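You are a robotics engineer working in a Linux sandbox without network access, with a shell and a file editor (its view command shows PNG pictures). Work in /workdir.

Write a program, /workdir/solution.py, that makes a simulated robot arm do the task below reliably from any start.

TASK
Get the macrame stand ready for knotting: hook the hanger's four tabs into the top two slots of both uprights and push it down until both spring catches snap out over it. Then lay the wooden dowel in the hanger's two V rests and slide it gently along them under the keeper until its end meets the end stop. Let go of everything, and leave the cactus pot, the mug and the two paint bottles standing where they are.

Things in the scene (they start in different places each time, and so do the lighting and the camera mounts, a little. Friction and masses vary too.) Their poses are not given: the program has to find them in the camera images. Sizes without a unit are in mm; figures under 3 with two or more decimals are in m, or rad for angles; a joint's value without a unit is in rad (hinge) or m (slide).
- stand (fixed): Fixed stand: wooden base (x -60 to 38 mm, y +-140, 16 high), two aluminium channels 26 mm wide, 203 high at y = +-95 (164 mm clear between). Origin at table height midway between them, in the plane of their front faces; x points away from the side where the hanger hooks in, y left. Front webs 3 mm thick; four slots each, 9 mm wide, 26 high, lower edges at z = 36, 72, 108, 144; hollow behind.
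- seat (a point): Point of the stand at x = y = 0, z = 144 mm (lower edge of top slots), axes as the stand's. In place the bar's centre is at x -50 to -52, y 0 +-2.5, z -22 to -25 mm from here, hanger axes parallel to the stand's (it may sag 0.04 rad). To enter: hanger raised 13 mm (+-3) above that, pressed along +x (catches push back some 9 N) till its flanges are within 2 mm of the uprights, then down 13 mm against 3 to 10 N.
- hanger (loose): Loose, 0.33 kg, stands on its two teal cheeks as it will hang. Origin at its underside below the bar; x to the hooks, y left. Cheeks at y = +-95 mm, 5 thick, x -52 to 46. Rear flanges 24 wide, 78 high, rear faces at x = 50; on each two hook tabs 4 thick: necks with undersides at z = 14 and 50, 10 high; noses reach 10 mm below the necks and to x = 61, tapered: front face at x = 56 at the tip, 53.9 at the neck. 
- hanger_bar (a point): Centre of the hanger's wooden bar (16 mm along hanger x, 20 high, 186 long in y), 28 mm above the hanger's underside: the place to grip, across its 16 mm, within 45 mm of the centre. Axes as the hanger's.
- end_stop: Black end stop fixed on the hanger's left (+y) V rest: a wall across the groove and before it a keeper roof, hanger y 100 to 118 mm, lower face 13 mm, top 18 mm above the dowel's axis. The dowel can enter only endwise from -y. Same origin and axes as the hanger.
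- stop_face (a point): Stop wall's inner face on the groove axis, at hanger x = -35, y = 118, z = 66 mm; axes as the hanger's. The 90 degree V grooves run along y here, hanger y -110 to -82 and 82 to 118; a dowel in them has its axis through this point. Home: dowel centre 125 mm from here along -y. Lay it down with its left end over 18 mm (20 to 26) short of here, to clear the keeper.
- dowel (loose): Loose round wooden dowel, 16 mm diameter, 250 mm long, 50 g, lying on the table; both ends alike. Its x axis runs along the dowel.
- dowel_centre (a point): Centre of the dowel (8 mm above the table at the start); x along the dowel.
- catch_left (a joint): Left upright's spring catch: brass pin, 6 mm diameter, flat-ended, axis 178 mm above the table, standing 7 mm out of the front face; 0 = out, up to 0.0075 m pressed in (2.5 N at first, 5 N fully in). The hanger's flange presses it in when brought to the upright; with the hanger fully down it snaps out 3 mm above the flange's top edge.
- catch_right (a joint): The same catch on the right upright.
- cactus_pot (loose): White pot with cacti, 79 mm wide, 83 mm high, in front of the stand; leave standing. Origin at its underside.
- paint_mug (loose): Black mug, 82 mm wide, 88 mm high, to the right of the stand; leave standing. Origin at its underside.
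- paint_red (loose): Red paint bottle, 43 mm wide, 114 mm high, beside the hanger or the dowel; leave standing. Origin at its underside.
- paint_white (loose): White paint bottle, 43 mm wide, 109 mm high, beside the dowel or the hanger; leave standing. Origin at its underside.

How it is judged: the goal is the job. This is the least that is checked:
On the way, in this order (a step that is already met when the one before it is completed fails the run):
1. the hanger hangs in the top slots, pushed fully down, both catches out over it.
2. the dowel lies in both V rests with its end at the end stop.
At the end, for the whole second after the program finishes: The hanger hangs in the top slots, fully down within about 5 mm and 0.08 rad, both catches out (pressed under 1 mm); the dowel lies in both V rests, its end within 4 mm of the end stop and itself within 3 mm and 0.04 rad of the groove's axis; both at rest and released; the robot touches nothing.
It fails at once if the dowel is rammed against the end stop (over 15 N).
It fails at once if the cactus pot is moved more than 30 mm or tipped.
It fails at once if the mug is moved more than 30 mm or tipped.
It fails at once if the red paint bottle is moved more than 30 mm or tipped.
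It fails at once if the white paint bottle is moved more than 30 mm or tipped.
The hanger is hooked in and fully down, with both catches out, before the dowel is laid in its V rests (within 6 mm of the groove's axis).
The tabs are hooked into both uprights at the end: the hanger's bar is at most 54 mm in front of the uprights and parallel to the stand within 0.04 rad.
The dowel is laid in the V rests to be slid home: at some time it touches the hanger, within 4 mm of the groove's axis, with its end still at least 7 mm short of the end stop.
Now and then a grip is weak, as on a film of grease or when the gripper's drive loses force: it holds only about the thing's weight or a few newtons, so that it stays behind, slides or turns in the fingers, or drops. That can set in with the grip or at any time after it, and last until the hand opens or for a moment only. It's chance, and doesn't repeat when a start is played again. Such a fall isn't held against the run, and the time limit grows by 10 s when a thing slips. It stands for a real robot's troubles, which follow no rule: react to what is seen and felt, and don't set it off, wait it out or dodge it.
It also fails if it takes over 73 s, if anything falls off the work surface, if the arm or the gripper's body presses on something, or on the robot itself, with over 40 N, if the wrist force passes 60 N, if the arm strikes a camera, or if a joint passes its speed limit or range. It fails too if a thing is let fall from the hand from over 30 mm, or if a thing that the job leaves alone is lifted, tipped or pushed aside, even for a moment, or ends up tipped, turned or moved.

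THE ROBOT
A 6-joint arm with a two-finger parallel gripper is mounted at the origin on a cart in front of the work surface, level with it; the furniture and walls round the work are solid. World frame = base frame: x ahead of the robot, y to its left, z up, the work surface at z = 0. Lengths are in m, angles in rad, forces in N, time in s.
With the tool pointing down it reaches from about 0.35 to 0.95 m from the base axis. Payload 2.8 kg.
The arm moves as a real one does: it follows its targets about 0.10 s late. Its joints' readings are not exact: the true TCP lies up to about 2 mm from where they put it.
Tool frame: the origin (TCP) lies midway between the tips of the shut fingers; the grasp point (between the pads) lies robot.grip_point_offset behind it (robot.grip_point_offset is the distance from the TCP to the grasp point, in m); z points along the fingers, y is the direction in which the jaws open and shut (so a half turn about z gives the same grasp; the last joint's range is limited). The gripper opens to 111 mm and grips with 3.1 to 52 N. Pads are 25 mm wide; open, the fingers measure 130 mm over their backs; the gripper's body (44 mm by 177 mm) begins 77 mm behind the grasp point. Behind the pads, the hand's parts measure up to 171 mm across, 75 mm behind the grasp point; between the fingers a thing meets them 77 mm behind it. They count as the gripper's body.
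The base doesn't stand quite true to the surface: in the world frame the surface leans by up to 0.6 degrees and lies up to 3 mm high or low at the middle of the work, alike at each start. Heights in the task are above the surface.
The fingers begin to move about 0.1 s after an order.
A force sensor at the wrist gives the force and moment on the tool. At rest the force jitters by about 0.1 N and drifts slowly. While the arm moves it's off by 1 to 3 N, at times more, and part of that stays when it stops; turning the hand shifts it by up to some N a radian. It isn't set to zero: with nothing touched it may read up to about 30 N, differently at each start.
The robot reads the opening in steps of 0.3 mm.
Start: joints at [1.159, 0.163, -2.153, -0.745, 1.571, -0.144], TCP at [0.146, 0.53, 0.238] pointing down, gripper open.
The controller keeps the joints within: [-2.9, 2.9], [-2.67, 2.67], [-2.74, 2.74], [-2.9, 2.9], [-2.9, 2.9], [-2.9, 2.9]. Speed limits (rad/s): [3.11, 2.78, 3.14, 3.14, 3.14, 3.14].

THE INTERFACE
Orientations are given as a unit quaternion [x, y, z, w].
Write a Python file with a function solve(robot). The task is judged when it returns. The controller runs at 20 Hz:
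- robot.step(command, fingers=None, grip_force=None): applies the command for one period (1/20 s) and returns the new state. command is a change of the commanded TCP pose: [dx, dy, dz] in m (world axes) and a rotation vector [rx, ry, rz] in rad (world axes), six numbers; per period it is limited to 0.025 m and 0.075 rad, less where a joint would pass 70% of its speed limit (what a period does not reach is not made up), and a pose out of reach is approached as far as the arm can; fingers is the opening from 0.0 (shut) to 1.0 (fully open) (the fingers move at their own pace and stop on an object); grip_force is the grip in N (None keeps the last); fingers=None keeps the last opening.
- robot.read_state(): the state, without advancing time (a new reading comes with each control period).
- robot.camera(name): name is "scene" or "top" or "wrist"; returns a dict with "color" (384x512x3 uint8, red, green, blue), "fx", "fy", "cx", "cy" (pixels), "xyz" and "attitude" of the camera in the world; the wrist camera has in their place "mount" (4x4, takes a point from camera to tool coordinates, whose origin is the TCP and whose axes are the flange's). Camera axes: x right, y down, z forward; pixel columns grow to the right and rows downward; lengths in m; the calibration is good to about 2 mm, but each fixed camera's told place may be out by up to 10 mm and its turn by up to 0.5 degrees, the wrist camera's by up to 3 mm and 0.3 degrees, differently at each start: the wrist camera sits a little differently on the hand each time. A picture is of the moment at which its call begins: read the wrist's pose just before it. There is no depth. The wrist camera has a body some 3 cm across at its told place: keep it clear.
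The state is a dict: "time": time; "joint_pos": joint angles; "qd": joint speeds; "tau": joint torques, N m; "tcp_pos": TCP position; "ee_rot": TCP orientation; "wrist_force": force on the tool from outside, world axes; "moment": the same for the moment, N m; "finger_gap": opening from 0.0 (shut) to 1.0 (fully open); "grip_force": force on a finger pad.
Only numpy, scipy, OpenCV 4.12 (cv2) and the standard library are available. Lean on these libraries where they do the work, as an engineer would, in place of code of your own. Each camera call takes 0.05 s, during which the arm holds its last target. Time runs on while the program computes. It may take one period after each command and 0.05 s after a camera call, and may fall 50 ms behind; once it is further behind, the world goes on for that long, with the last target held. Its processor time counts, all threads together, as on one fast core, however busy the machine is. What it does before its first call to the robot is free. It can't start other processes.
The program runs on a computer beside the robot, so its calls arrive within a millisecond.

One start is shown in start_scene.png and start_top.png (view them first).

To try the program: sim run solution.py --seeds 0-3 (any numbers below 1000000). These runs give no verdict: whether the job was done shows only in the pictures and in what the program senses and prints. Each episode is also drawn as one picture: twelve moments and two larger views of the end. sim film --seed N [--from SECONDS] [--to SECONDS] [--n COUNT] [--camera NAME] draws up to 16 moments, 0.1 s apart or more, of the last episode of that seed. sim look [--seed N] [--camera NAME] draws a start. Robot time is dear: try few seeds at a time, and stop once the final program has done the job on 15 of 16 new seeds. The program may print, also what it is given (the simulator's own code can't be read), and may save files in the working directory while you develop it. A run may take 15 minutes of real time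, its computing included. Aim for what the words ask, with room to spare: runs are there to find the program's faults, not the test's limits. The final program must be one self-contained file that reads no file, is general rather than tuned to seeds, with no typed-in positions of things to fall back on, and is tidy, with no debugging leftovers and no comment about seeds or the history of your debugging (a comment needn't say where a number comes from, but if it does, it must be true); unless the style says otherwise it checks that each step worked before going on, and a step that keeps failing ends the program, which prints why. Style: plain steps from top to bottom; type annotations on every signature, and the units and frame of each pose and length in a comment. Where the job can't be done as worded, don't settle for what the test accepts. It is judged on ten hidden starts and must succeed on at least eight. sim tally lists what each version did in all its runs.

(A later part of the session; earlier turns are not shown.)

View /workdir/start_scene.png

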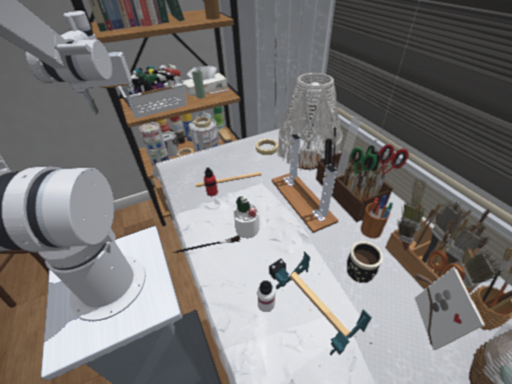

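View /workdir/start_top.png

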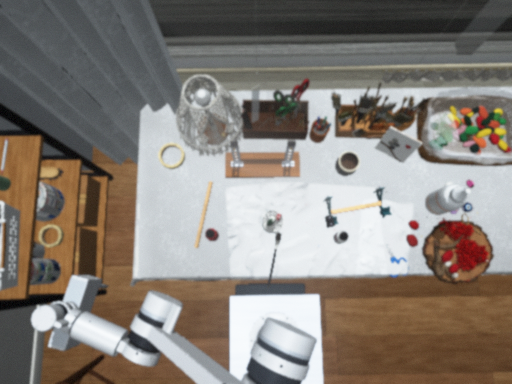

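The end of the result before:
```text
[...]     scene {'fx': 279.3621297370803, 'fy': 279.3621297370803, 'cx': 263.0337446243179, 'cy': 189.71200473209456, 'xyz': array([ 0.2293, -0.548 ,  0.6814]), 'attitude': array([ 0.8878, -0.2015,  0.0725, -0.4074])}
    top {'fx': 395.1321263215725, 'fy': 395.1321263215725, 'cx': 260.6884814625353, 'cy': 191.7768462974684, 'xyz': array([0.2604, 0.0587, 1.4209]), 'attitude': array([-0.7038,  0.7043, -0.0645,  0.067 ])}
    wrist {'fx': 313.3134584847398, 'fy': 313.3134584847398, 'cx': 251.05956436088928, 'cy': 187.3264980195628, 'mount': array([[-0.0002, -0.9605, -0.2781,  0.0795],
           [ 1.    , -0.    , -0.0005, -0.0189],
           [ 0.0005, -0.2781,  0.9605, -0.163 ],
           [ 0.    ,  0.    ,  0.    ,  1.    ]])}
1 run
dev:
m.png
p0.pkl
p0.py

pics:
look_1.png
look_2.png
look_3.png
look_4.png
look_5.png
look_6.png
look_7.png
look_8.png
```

```bash
cd /workdir; cat > dev/u.py <<'E'
import numpy as np, pickle, cv2
from scipy.spatial.transform import Rotation as Ro
np.set_printoptions(precision=4,suppress=True,linewidth=160)
def back(c,uv,z):
    d=Ro.from_quat(c['attitude']).apply([(uv[0]-c['cx'])/c['fx'],(uv[1]-c['cy'])/c['fy'],1]); return c['xyz']+d*(z-c['xyz'][2])/d[2]
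E
cd dev; python3 -c "
from u import *
s,o=pickle.load(open('p0.pkl','rb'));c=o['top']
f=lambda x,y:(110+x/2,60+y/2)
for n,p,z in [('barL',(124,318),.03),('barR',(224,296),.03),('dA',(414,286),.008),('dB',(547,325),.008),('b1',(284,172),.016),('b2',(432,198),.016),('b3',(424,250),.016),('b4',(275,221),.016),('pot',(322,336),.05),('red',(134,368),.08),('wh',(436,320),.08),('mug',(490,212),.08),('lamp',(215,120),.05),('box',(350,156),0)]: print(n,back(c,f(*p),z))
cv2.imwrite('m.png',cv2.resize(o['scene']['color'][...,::-1],None,fx=2.5,fy=2.5,interpolation=cv2.INTER_CUBIC))
"
```

View /workdir/dev/m.png

```text
barL [0.4248 0.3774 0.03  ]
barR [0.4639 0.2011 0.03  ]
dA [ 0.4851 -0.1402  0.008 ]
dB [ 0.4142 -0.3764  0.008 ]
b1 [0.6975 0.0956 0.016 ]
b2 [ 0.6474 -0.1764  0.016 ]
b3 [ 0.55   -0.1589  0.016 ]
b4 [0.6043 0.1117 0.016 ]
pot [0.3908 0.0276 0.05  ]
red [0.3342 0.3455 0.08  ]
wh [ 0.4151 -0.1659  0.08  ]
mug [ 0.6044 -0.2662  0.08  ]
lamp [0.786  0.2213 0.05  ]
box [ 0.7336 -0.0278  0.    ]
```

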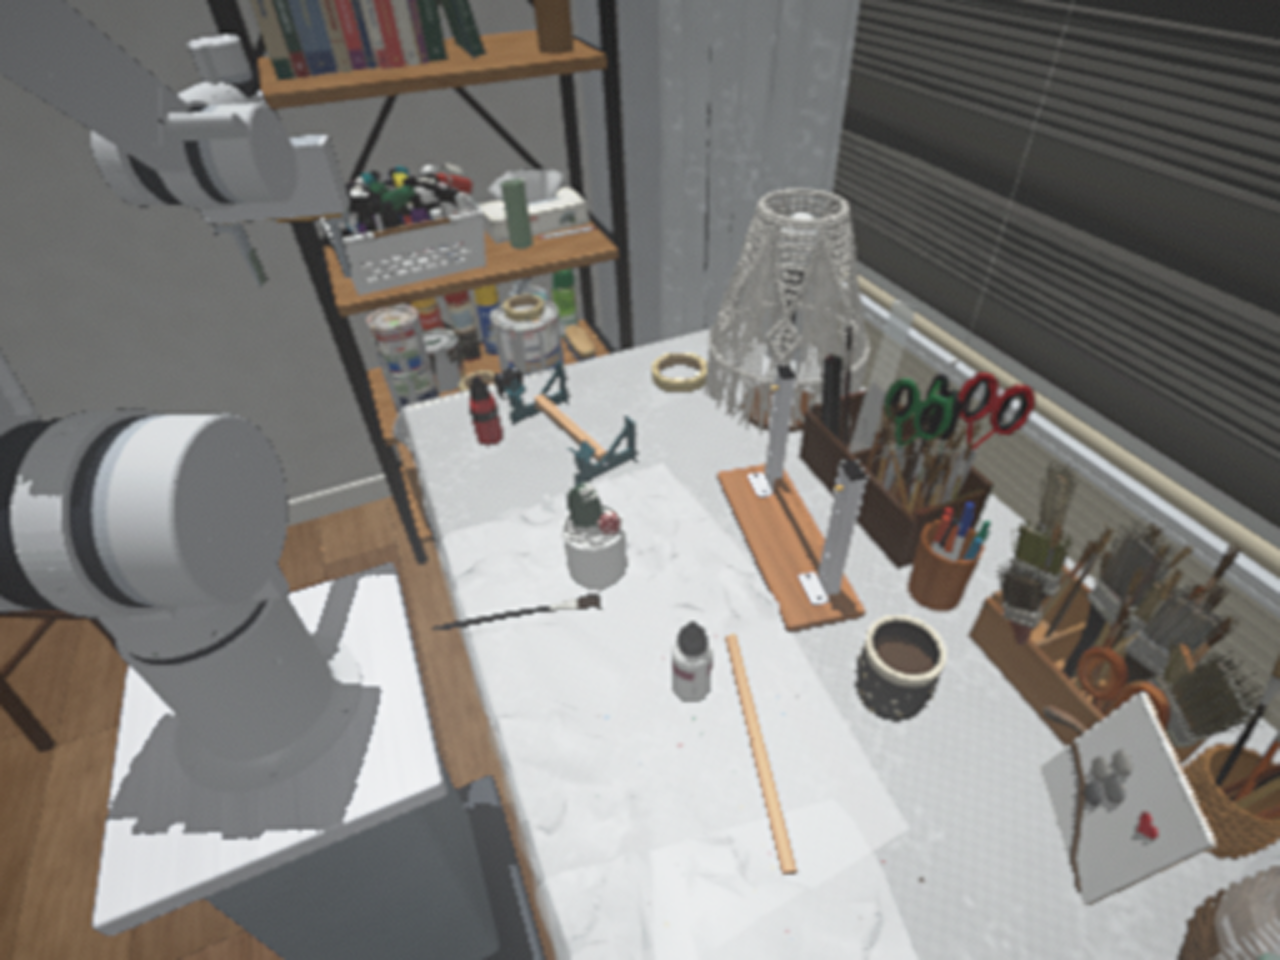

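```bash
cd /workdir; cat > dev/p1.py <<'E'
import numpy as np, pickle, time
from scipy.spatial.transform import Rotation as Ro
def down(yaw,tilt=0.):
    return Ro.from_euler('z',yaw)*Ro.from_euler('y',-tilt)*Ro.from_euler('z',np.pi/2)*Ro.from_euler('x',np.pi)
def solve(robot):
    np.set_printoptions(precision=4,suppress=True,linewidth=160)
    s=robot.read_state(); P=s['tcp_pos'].copy(); R=Ro.from_quat(s['ee_rot']); log=[]; shots=[]
    def move(p,r,f=None):
        nonlocal P,R
        p=np.array(p); dp=p-P; dr=(r*R.inv()).as_rotvec()
        n=int(max(np.linalg.norm(dp)/.02,np.linalg.norm(dr)/.06)*1.5)+4
        u=np.linspace(0,1,n+1); u=np.diff(3*u*u-2*u**3)
        for k in u: log.append((robot.step(np.r_[dp*k,dr*k],fingers=f),))
        P,R=p,r
        for i in range(10): log.append((robot.step(np.zeros(6)),))
        s=robot.read_state(); print(s['time'],'err',(s['tcp_pos']-P)*1e3,(Ro.from_quat(s['ee_rot'])*R.inv()).as_rotvec(),s['joint_pos'],s['wrist_force'])
        shots.append((s,robot.camera('wrist')))
    hy=0.218; H=np.array([.444,.289,0]); sy=-.19; S=np.array([.637,-.035,0])
    rz=lambda a,v:Ro.from_euler('z',a).apply(v)
    move(H+rz(hy,[0,0,.25]),down(hy))
    move(H+rz(hy,[0,0,.15]),down(hy))
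    move(H+rz(hy,[0,0,.08]),down(hy))
    move(H+rz(hy,[0,0,.2]),down(hy))
    move(H+rz(hy,[0,-.06,.16]),down(hy))
    move(S+rz(sy,[-.15,0,.26]),down(sy))
    move(S+rz(sy,[-.12,0,.24]),down(sy,.6))
    move(S+rz(sy,[-.08,-.02,.22]),down(sy,.8))
    move(S+rz(sy,[-.10,0,.2]),down(sy))
    move(S+rz(sy,[-.07,0,.125]),down(sy))
    move(S+rz(sy,[-.07,0,.28]),down(sy))
    move([.45,-.258,.2],down(-.29))
    move([.45,-.258,.14],down(-.29),.3)
    pickle.dump((shots,log),open('/workdir/dev/p1.pkl','wb'))
E
sim run dev/p1.py --seeds 0; cd dev; python3 -c "
from u import *
sh,l=pickle.load(open('p1.pkl','rb'))
im=[c['color'][...,::-1] for s,c in sh][:12]
cv2.imwrite('m.png',np.vstack([np.hstack(im[i:i+3]) for i in range(0,12,3)]))"
```

View /workdir/dev/m.png

```text
seed 0: ran (18.75 s)
  peaks (forces smoothed over 0.04 s; joint_speed as a share of its limit): {'wrist_N': 1.62, 'joint_speed': 0.7}
  printed:
    2.1 err [-0.2341  0.9039  0.9085] [ 0.0014 -0.0009  0.0013] [ 0.4284  0.0946 -2.1888 -0.714   1.5717 -1.3617] [  6.8863  16.1755 -27.1349]
    3.2 err [0.6997 0.4506 0.9384] [ 0.0019 -0.     -0.0005] [ 0.4265  0.3359 -2.3057 -1.0716  1.5725 -1.3618] [  6.9306  15.8795 -27.0994]
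    4.2 err [0.4534 0.3397 1.2097] [ 0.0022 -0.0008 -0.0005] [ 0.4265  0.5497 -2.34   -1.3206  1.5725 -1.3618] [  6.7147  16.2991 -26.9255]
    5.4 err [-0.0709  0.1026  0.3592] [ 0.0018  0.0002 -0.0005] [ 0.4266  0.2039 -2.2586 -0.8923  1.5725 -1.3618] [  6.7231  16.2812 -27.1962]
    6.4 err [-0.0329  0.4411 -1.0429] [0.0006 0.0036 0.0002] [ 0.3118  0.2814 -2.3483 -1.0557  1.5725 -1.4771] [  6.9081  16.1777 -27.1389]
    8.1 err [0.0077 0.0025 1.5107] [ 0.0012 -0.0027 -0.0009] [-0.1767 -0.0215 -2.2729 -0.683   1.5725 -1.5566] [  8.2508  16.6102 -26.847 ]
    9.6 err [0.0877 0.0252 1.7324] [0.0045 0.0175 0.0007] [-0.173   0.4857 -2.6308 -2.1276  1.5628 -1.5566] [  8.3204  15.9112 -26.9061]
    10.6 err [-0.6033  1.1983  3.2177] [0.0036 0.0158 0.0018] [-0.2224  0.8444 -2.5307 -2.5878  1.5954 -1.5946] [  8.5071  16.2352 -26.8089]
    12.35 err [ 0.1339 -0.2     1.2157] [ 0.0035  0.0064 -0.0004] [-0.1786  0.2199 -2.2252 -0.8674  1.5731 -1.559 ] [  8.1292  16.323  -26.8636]
    13.4 err [-0.0675  0.5756  1.5303] [0.0032 0.0073 0.0002] [-0.1777  0.4566 -2.2042 -1.0823  1.5727 -1.5587] [  7.6172  16.0747 -26.981 ]
    14.7 err [0.066  0.3799 1.9415] [0.0022 0.0055 0.0002] [-0.1777  0.13   -2.0305 -0.5839  1.5719 -1.5587] [  8.119   16.1086 -26.98  ]
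    16.45 err [-0.0345  0.1245  1.4363] [0.0034 0.007  0.0001] [-0.6728  0.1787 -2.2801 -0.8804  1.5691 -1.9537] [  8.1519  16.1959 -26.9517]
    17.4 err [-0.2167  0.2626  1.2046] [0.0035 0.0072 0.0001] [-0.6728  0.3433 -2.3405 -1.1052  1.5691 -1.9537] [  8.0172  15.9176 -26.8809]
seed 0 drawn, picture: /workdir/pics/film_2_0.png
1 run
```

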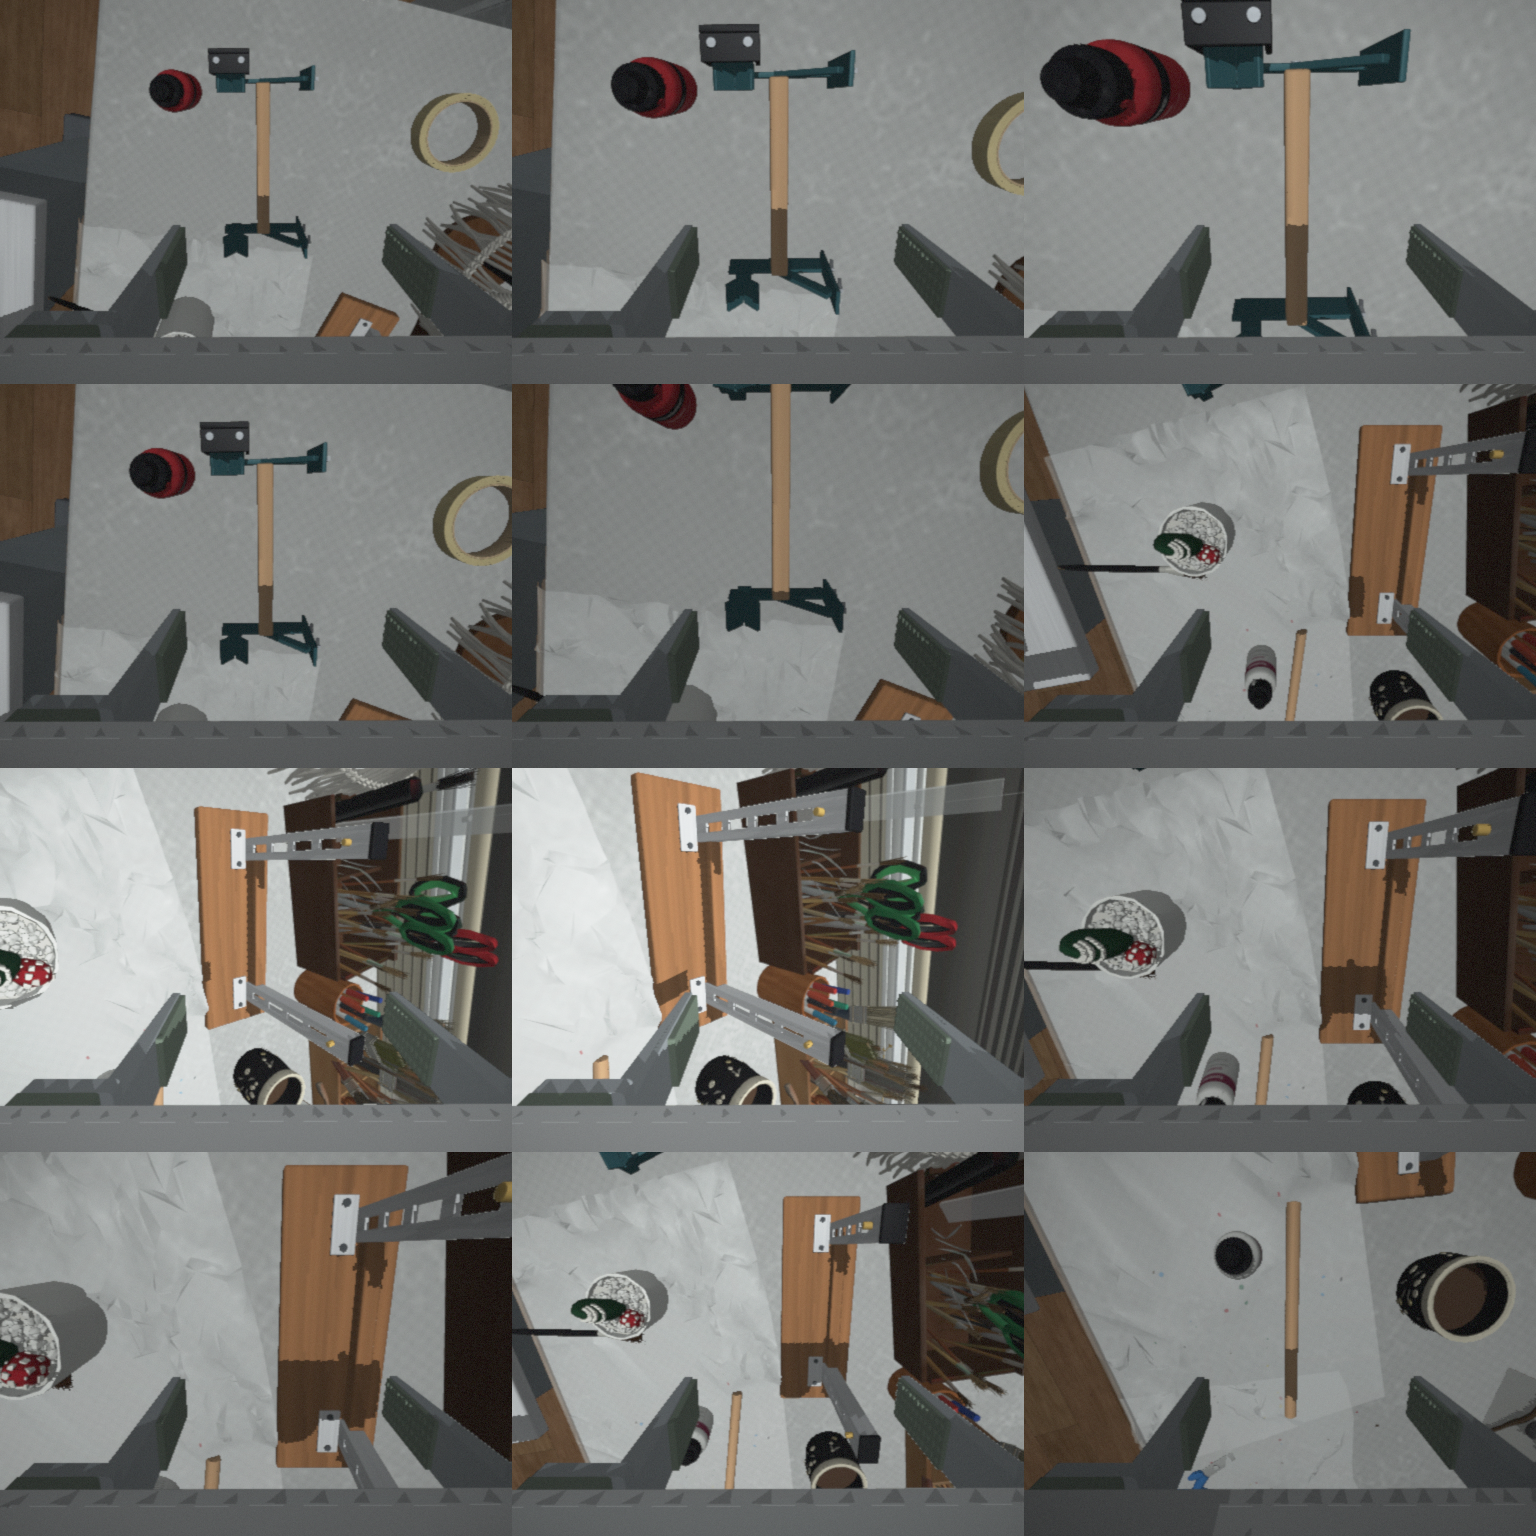

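```bash
cd /workdir/dev; python3 -c "
from u import *
sh,l=pickle.load(open('p1.pkl','rb'))
im=[c['color'][...,::-1] for s,c in sh]
Z=lambda a,f:cv2.resize(a,None,fx=f,fy=f,interpolation=cv2.INTER_CUBIC)
g=lambda a:(255*(a/255.)**.6).astype('uint8')
cv2.imwrite('m.png',np.vstack([Z(g(im[2][0:110,140:410]),5),Z(g(im[1][235:335,140:410]),5),Z(g(im[1][10:110,140:410]),5)]))
cv2.imwrite('m2.png',Z(im[7][0:330,100:400],4))
cv2.imwrite('m3.png',Z(im[10][20:340,240:420],4))
"
```

View /workdir/dev/m.png

View /workdir/dev/m2.png

View /workdir/pics/film_2_0.png

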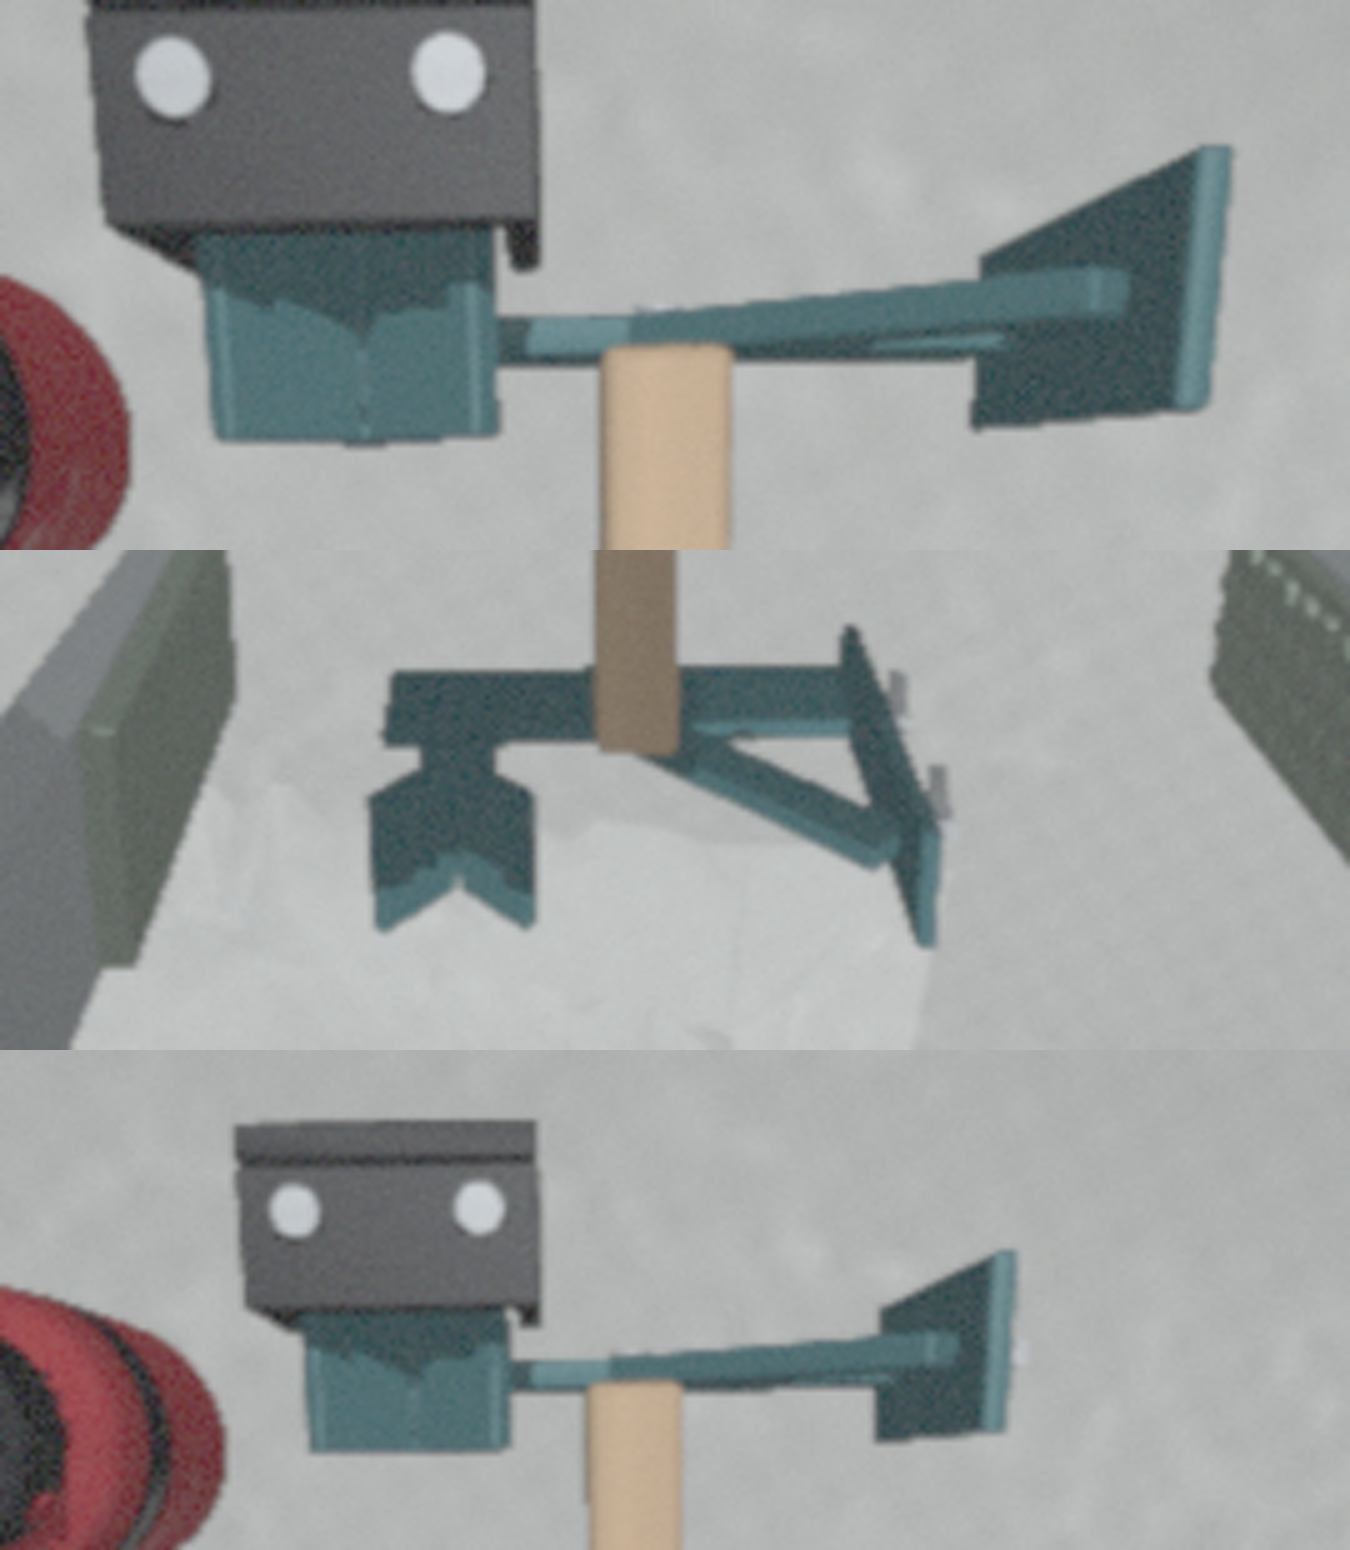

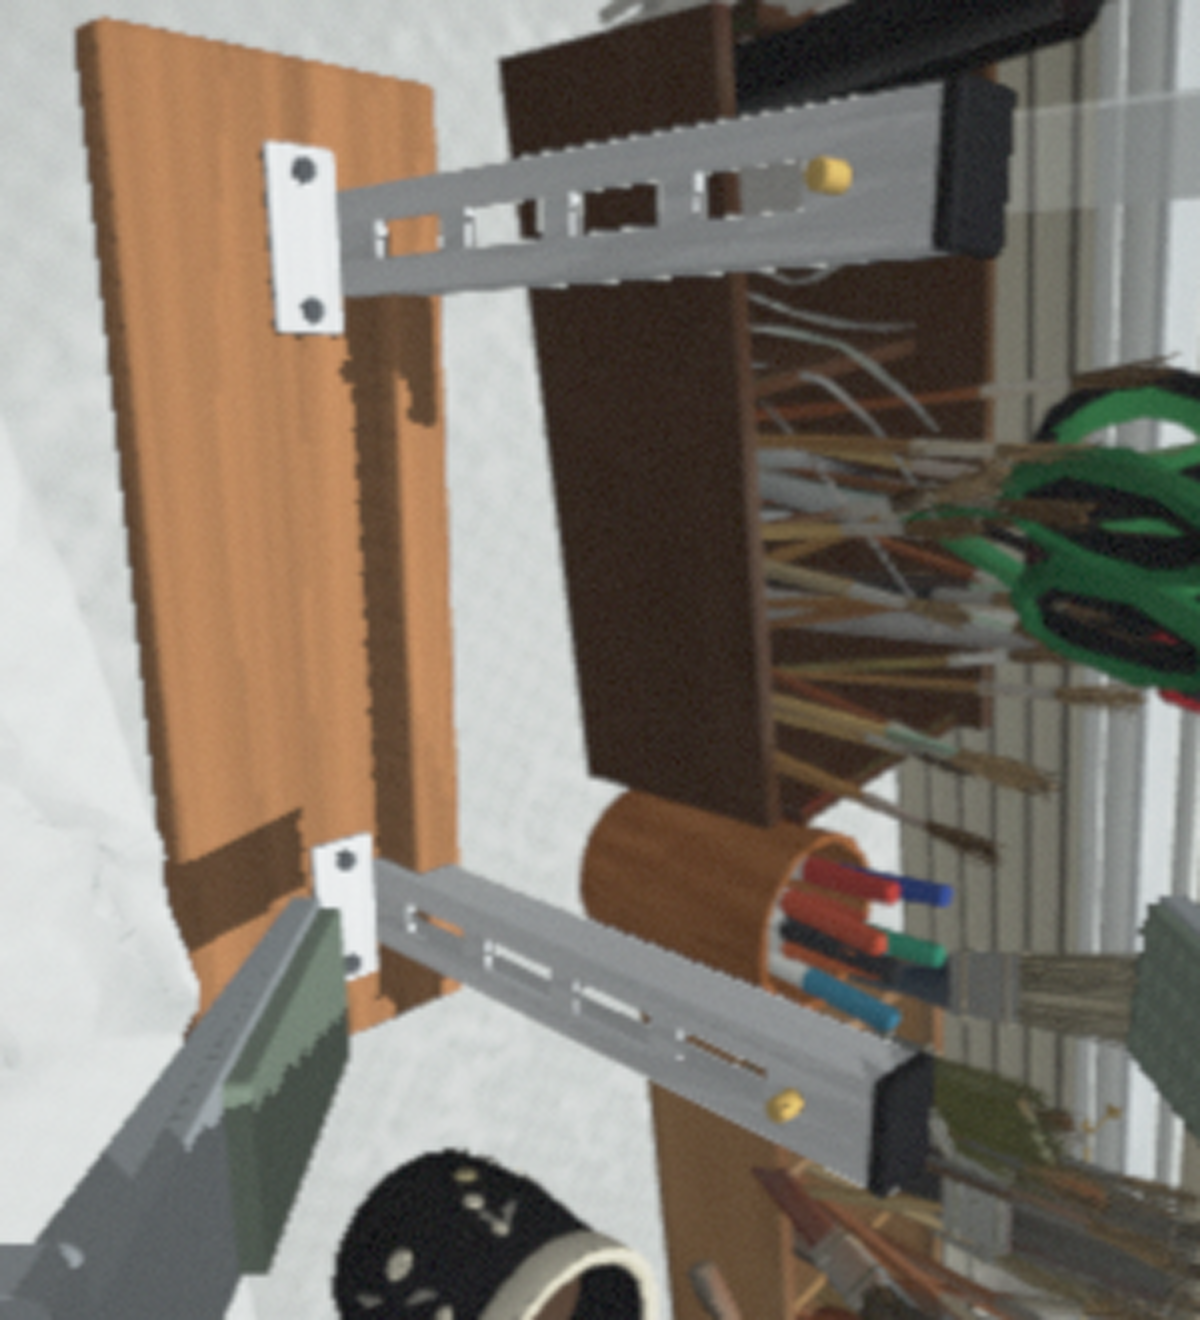

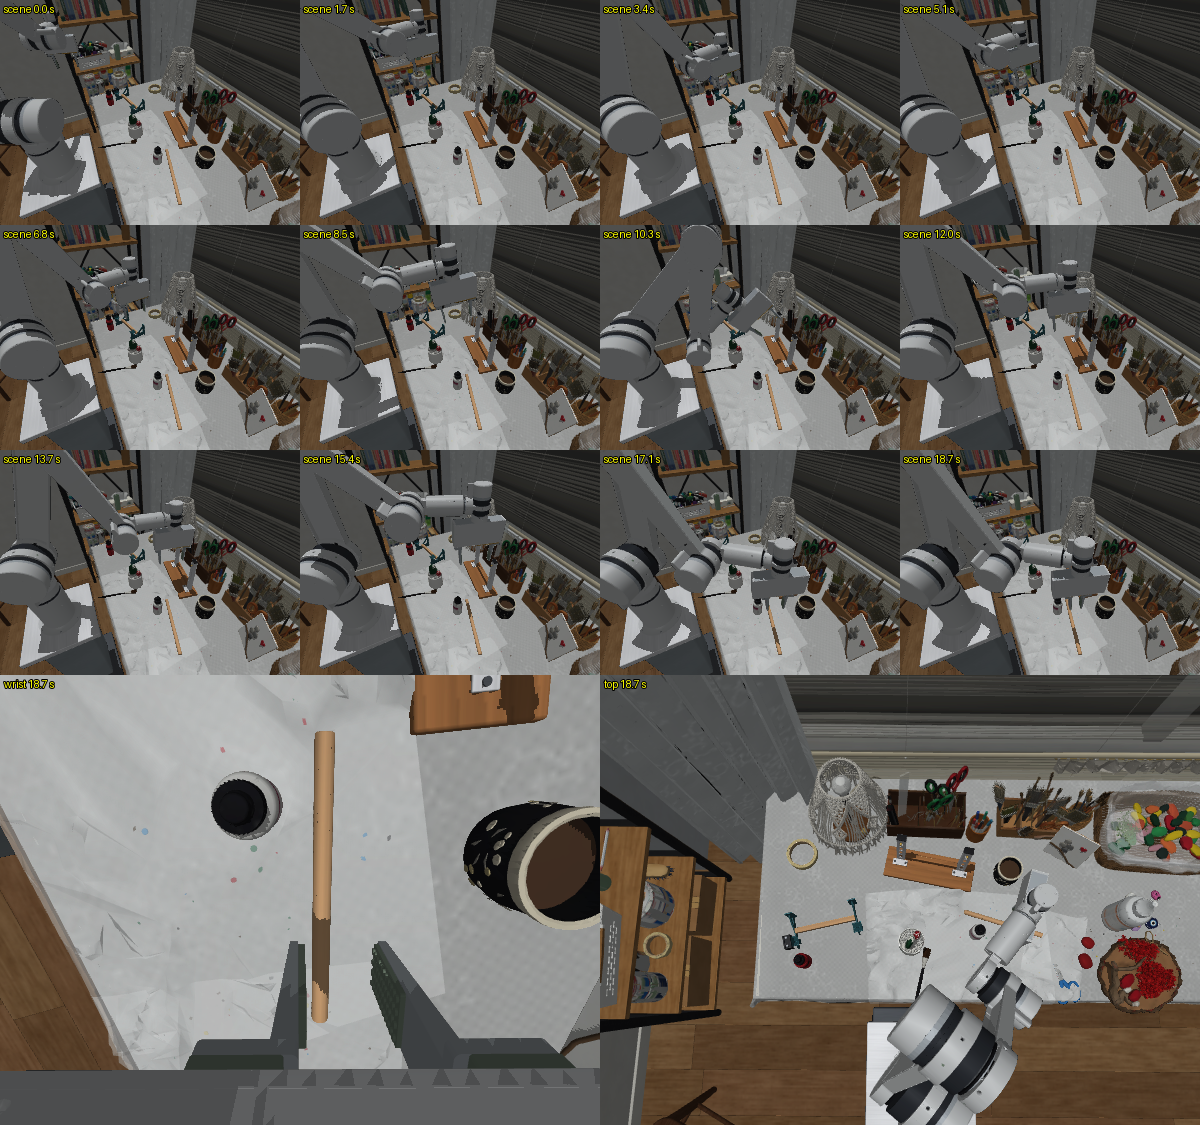

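```bash
cd /workdir/dev; python3 -c "
from u import *
sh,l=pickle.load(open('p1.pkl','rb'))
for (s,) in l[28:104]: print(round(s['time'],2),s['tcp_pos']*1e3,s['wrist_force'],s['moment'])
for (s,) in l[-20:]: print(round(s['time'],2),s['finger_gap'])
"; cd ..; for s in 6 7 8 9 10 11 12 13 14 15 16 17; do sim look --seed $s --camera top; done;  python3 -c "
import cv2,numpy as np
ims=[cv2.resize(cv2.imread(f'pics/look_{i}.png')[110:290,130:430],None,fx=1.7,fy=1.7,interpolation=cv2.INTER_CUBIC) for i in range(9,21)]
cv2.imwrite('dev/m.png',np.vstack([np.hstack(ims[i:i+3]) for i in (0,3,6,9)]))"
```

View /workdir/dev/m.png

```text
1.45 [423.7868 305.8767 252.9731] [  7.1781  15.0472 -27.0311] [ 0.4945 -0.5033 -0.1469]
1.5 [430.4699 300.4076 253.0094] [  7.4142  16.4254 -27.0508] [ 0.5068 -0.5228 -0.1558]
1.55 [435.8453 296.0073 253.0565] [  7.2477  16.038  -26.9201] [ 0.4893 -0.5329 -0.1498]
1.6 [439.791  292.7598 253.0687] [  7.3548  16.3535 -27.005 ] [ 0.5086 -0.5409 -0.1462]
1.65 [442.2205 290.7129 252.9075] [  7.5683  16.1859 -26.6795] [ 0.5055 -0.5381 -0.1625]
1.7 [443.3319 289.7931 252.5888] [  7.0556  15.8482 -27.127 ] [ 0.508  -0.4993 -0.1679]
1.75 [443.6225 289.5988 252.2364] [  7.1923  16.2519 -27.3604] [ 0.5317 -0.4896 -0.1541]
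1.8 [443.6572 289.6181 251.9462] [  6.8552  16.2332 -27.1701] [ 0.5409 -0.4749 -0.1605]
1.85 [443.6985 289.6399 251.736 ] [  7.109   16.3294 -27.2142] [ 0.5385 -0.5019 -0.1609]
1.9 [443.666  289.8472 251.5572] [  7.0167  16.3695 -27.1145] [ 0.5269 -0.5068 -0.1627]
1.95 [443.7072 289.8773 251.3808] [  7.1866  16.277  -27.0418] [ 0.531  -0.4998 -0.1638]
2.0 [443.7354 289.8911 251.2008] [  6.9178  16.0429 -26.9497] [ 0.5485 -0.5047 -0.1675]
2.05 [443.7532 289.8989 251.0394] [  7.0047  16.105  -27.2976] [ 0.5367 -0.5071 -0.1541]
2.1 [443.7659 289.9039 250.9085] [  6.8863  16.1755 -27.1349] [ 0.5366 -0.4954 -0.1753]
2.2 [443.846  289.8182 250.7341] [  6.5898  16.2068 -27.0464] [ 0.5496 -0.4887 -0.1597]
2.25 [443.9839 289.5441 250.1959] [  6.6433  16.2549 -26.3419] [ 0.5393 -0.484  -0.1645]
2.3 [445.0708 289.9027 249.0838] [  6.5972  16.5709 -25.6544] [ 0.522  -0.4794 -0.1644]
2.35 [447.2155 290.819  246.0352] [  7.2389  16.057  -25.2575] [ 0.5279 -0.5143 -0.1681]
2.4 [448.0972 291.1661 238.235 ] [  7.0037  16.1673 -25.9739] [ 0.5384 -0.4883 -0.1682]
2.45 [448.0995 291.152  226.6226] [  6.6699  16.7451 -26.3654] [ 0.5121 -0.4492 -0.1514]
2.5 [447.8665 291.0317 212.8595] [  6.4104  15.987  -26.7487] [ 0.5269 -0.4812 -0.1468]
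2.55 [447.5478 290.8723 198.2336] [  6.793   16.0192 -27.0126] [ 0.5375 -0.4794 -0.1636]
2.6 [447.108  290.6458 183.787 ] [  6.5359  15.4248 -27.3818] [ 0.5258 -0.489  -0.1515]
2.65 [446.5195 290.3467 170.5042] [  7.2066  16.0361 -27.5913] [ 0.5343 -0.4977 -0.1633]
2.7 [445.7847 289.9805 159.3401] [  6.8311  16.6712 -28.6365] [ 0.5362 -0.5068 -0.1699]
2.75 [444.9724 289.5803 151.2613] [  7.0152  16.5782 -28.8606] [ 0.5223 -0.5089 -0.1579]
2.8 [444.4731 289.3399 147.2086] [  7.2068  16.0182 -28.705 ] [ 0.5477 -0.499  -0.1535]
2.85 [444.6402 289.4312 147.0317] [  6.7048  15.7879 -26.4593] [ 0.5482 -0.5189 -0.1707]
2.9 [444.9595 289.566  147.791 ] [  7.2302  15.8292 -26.8876] [ 0.5277 -0.4998 -0.1629]
2.95 [445.02   289.5972 148.6454] [  7.0724  16.1656 -26.9067] [ 0.5323 -0.4972 -0.1565]
3.0 [445.0007 289.5885 149.5251] [  6.8193  15.5891 -26.9505] [ 0.5355 -0.5114 -0.1674]
3.05 [444.972  289.5755 150.2682] [  7.1     15.9557 -26.9447] [ 0.5397 -0.504  -0.1579]
3.1 [444.9169 289.5498 150.7469] [  7.2321  16.3996 -26.9975] [ 0.5479 -0.5138 -0.1659]
3.15 [444.8198 289.5064 150.9431] [  7.1556  15.9899 -27.4445] [ 0.5252 -0.4931 -0.152 ]
3.2 [444.6997 289.4506 150.9384] [  6.9306  15.8795 -27.0994] [ 0.5244 -0.4931 -0.1553]
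3.3 [444.524  289.3693 150.8308] [  7.0275  16.0239 -27.3792] [ 0.5242 -0.4947 -0.167 ]
3.35 [444.9052 289.545  151.3292] [  6.671   15.5487 -27.0323] [ 0.5263 -0.4616 -0.147 ]
3.4 [446.1847 290.1345 151.728 ] [  6.5043  15.8718 -25.6349] [ 0.52   -0.4733 -0.1461]
3.45 [447.5748 290.7655 149.0416] [  6.6013  16.1033 -24.8088] [ 0.5374 -0.4755 -0.1463]
3.5 [448.3305 291.1071 141.9473] [  7.3992  16.492  -26.0012] [ 0.533  -0.4651 -0.1343]
3.55 [448.325  291.1014 131.1112] [  7.313   15.422  -26.7379] [ 0.5415 -0.4602 -0.1706]
3.6 [447.6932 290.8119 118.1776] [  6.2862  16.15   -27.733 ] [ 0.5257 -0.4704 -0.1463]
3.65 [446.643  290.3287 105.0025] [  6.3811  16.1317 -27.7816] [ 0.5349 -0.4759 -0.1451]
3.7 [445.3438 289.7344  93.2656] [  6.9187  15.7274 -27.6263] [ 0.535  -0.4991 -0.1544]
3.75 [443.9653 289.1076  84.4249] [  6.815   16.1082 -28.7176] [ 0.5342 -0.4854 -0.1688]
3.8 [443.0494 288.693   79.6464] [  6.8638  15.7693 -28.239 ] [ 0.5199 -0.4916 -0.1488]
3.85 [443.2373 288.7837  79.0216] [  6.7547  15.7495 -27.2966] [ 0.5109 -0.4741 -0.1504]
3.9 [443.7886 289.0416  79.6791] [  7.1475  15.975  -27.0043] [ 0.5336 -0.517  -0.1506]
3.95 [444.0507 289.1546  80.1966] [  6.8359  16.1979 -26.974 ] [ 0.5492 -0.489  -0.1633]
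4.0 [444.2373 289.2421  80.6654] [  6.3735  16.3568 -27.0438] [ 0.5447 -0.4999 -0.1702]
4.05 [444.3778 289.3061  81.0155] [  6.765   16.1634 -27.0483] [ 0.5429 -0.4842 -0.1606]
4.1 [444.4476 289.3356  81.1877] [  6.7173  16.0835 -26.9413] [ 0.5442 -0.4878 -0.143 ]
4.15 [444.4555 289.34    81.2117] [  6.5168  16.4301 -26.9389] [ 0.5322 -0.484  -0.1678]
4.2 [444.4534 289.3397  81.2097] [  6.7147  16.2991 -26.9255] [ 0.5294 -0.4885 -0.158 ]
4.3 [444.4543 289.3393  81.2123] [  6.7917  16.2765 -26.9059] [ 0.5498 -0.4803 -0.153 ]
4.35 [444.6146 289.4087  81.6833] [  6.6402  15.7711 -28.0778] [ 0.5275 -0.4863 -0.1684]
4.4 [444.7302 289.4579  83.6573] [  6.6799  16.4005 -27.2618] [ 0.5382 -0.5214 -0.1684]
4.45 [443.1425 288.7351  86.7306] [  7.2265  16.4185 -28.7731] [ 0.5281 -0.4992 -0.1564]
4.5 [441.374  287.9328  92.9793] [  7.1382  16.1128 -28.5205] [ 0.5404 -0.5175 -0.157 ]
4.55 [439.8829 287.257  102.4834] [  7.1956  16.6958 -28.8114] [ 0.5316 -0.4809 -0.1648]
4.6 [439.7892 287.2183 115.1794] [  7.1633  16.426  -27.9134] [ 0.5203 -0.5011 -0.1659]
4.65 [440.5943 287.5851 129.9214] [  7.449   16.0613 -27.6644] [ 0.5275 -0.4959 -0.1599]
4.7 [441.5153 288.006  145.2828] [  6.5557  15.2524 -26.632 ] [ 0.5357 -0.4916 -0.1516]
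4.75 [442.2526 288.3418 160.1877] [  6.5327  15.1207 -26.0008] [ 0.5291 -0.5029 -0.1714]
4.8 [442.8007 288.5921 173.8686] [  6.6415  15.7376 -26.9191] [ 0.5315 -0.4923 -0.1577]
4.85 [443.2178 288.7813 185.6668] [  7.0448  15.3458 -26.6432] [ 0.5288 -0.4853 -0.1453]
4.9 [443.557  288.9389 194.975 ] [  7.2361  15.7128 -25.7913] [ 0.5274 -0.4748 -0.1532]
4.95 [443.8446 289.0699 201.1997] [  7.1119  16.2133 -25.8733] [ 0.5124 -0.4919 -0.1396]
5.0 [443.9037 289.0949 203.8097] [  6.8341  15.9213 -25.821 ] [ 0.5257 -0.4732 -0.1475]
5.05 [443.5983 288.9528 203.5519] [  6.6092  15.8751 -26.9599] [ 0.5309 -0.4713 -0.1535]
5.1 [443.4063 288.8636 203.0048] [  6.5596  15.9943 -27.1065] [ 0.5198 -0.4844 -0.1598]
5.15 [443.4574 288.8865 202.3705] [  6.3201  15.8743 -27.238 ] [ 0.5265 -0.488  -0.1563]
5.2 [443.5645 288.9348 201.6687] [  6.6356  15.7419 -27.1941] [ 0.522  -0.4823 -0.1611]
5.25 [443.655  288.9743 201.0359] [  6.6741  15.4318 -26.8871] [ 0.5298 -0.4901 -0.1637]
5.3 [443.7374 289.0123 200.5963] [  7.067   16.1049 -27.1911] [ 0.5243 -0.4911 -0.1582]
5.35 [443.8298 289.0535 200.3861] [  7.0154  16.3424 -26.6708] [ 0.5361 -0.4975 -0.1627]
16.4 1.001153568853641
16.45 1.001153568853641
16.55 1.001153568853641
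16.6 1.001153568853641
16.65 0.9751802451333814
16.7 0.9303172314347513
16.75 0.8807317952415286
16.8 0.826423936553713
16.85 0.7697548666186013
16.9 0.715447007930786
16.95 0.6611391492429705
17.0 0.6044700793078587
17.05 0.5501622206200433
17.1 0.49349315068493155
17.15 0.4391852919971161
17.2 0.38251622206200436
17.25 0.33293078586878155
17.3 0.31167988464311464
17.35 0.30459625090122566
17.4 0.30223503965392934
picture: /workdir/pics/look_9.png
picture: /workdir/pics/look_10.png
picture: /workdir/pics/look_11.png
picture: /workdir/pics/look_12.png
picture: /workdir/pics/look_13.png
picture: /workdir/pics/look_14.png
picture: /workdir/pics/look_15.png
picture: /workdir/pics/look_16.png
picture: /workdir/pics/look_17.png
picture: /workdir/pics/look_18.png
picture: /workdir/pics/look_19.png
picture: /workdir/pics/look_20.png
```

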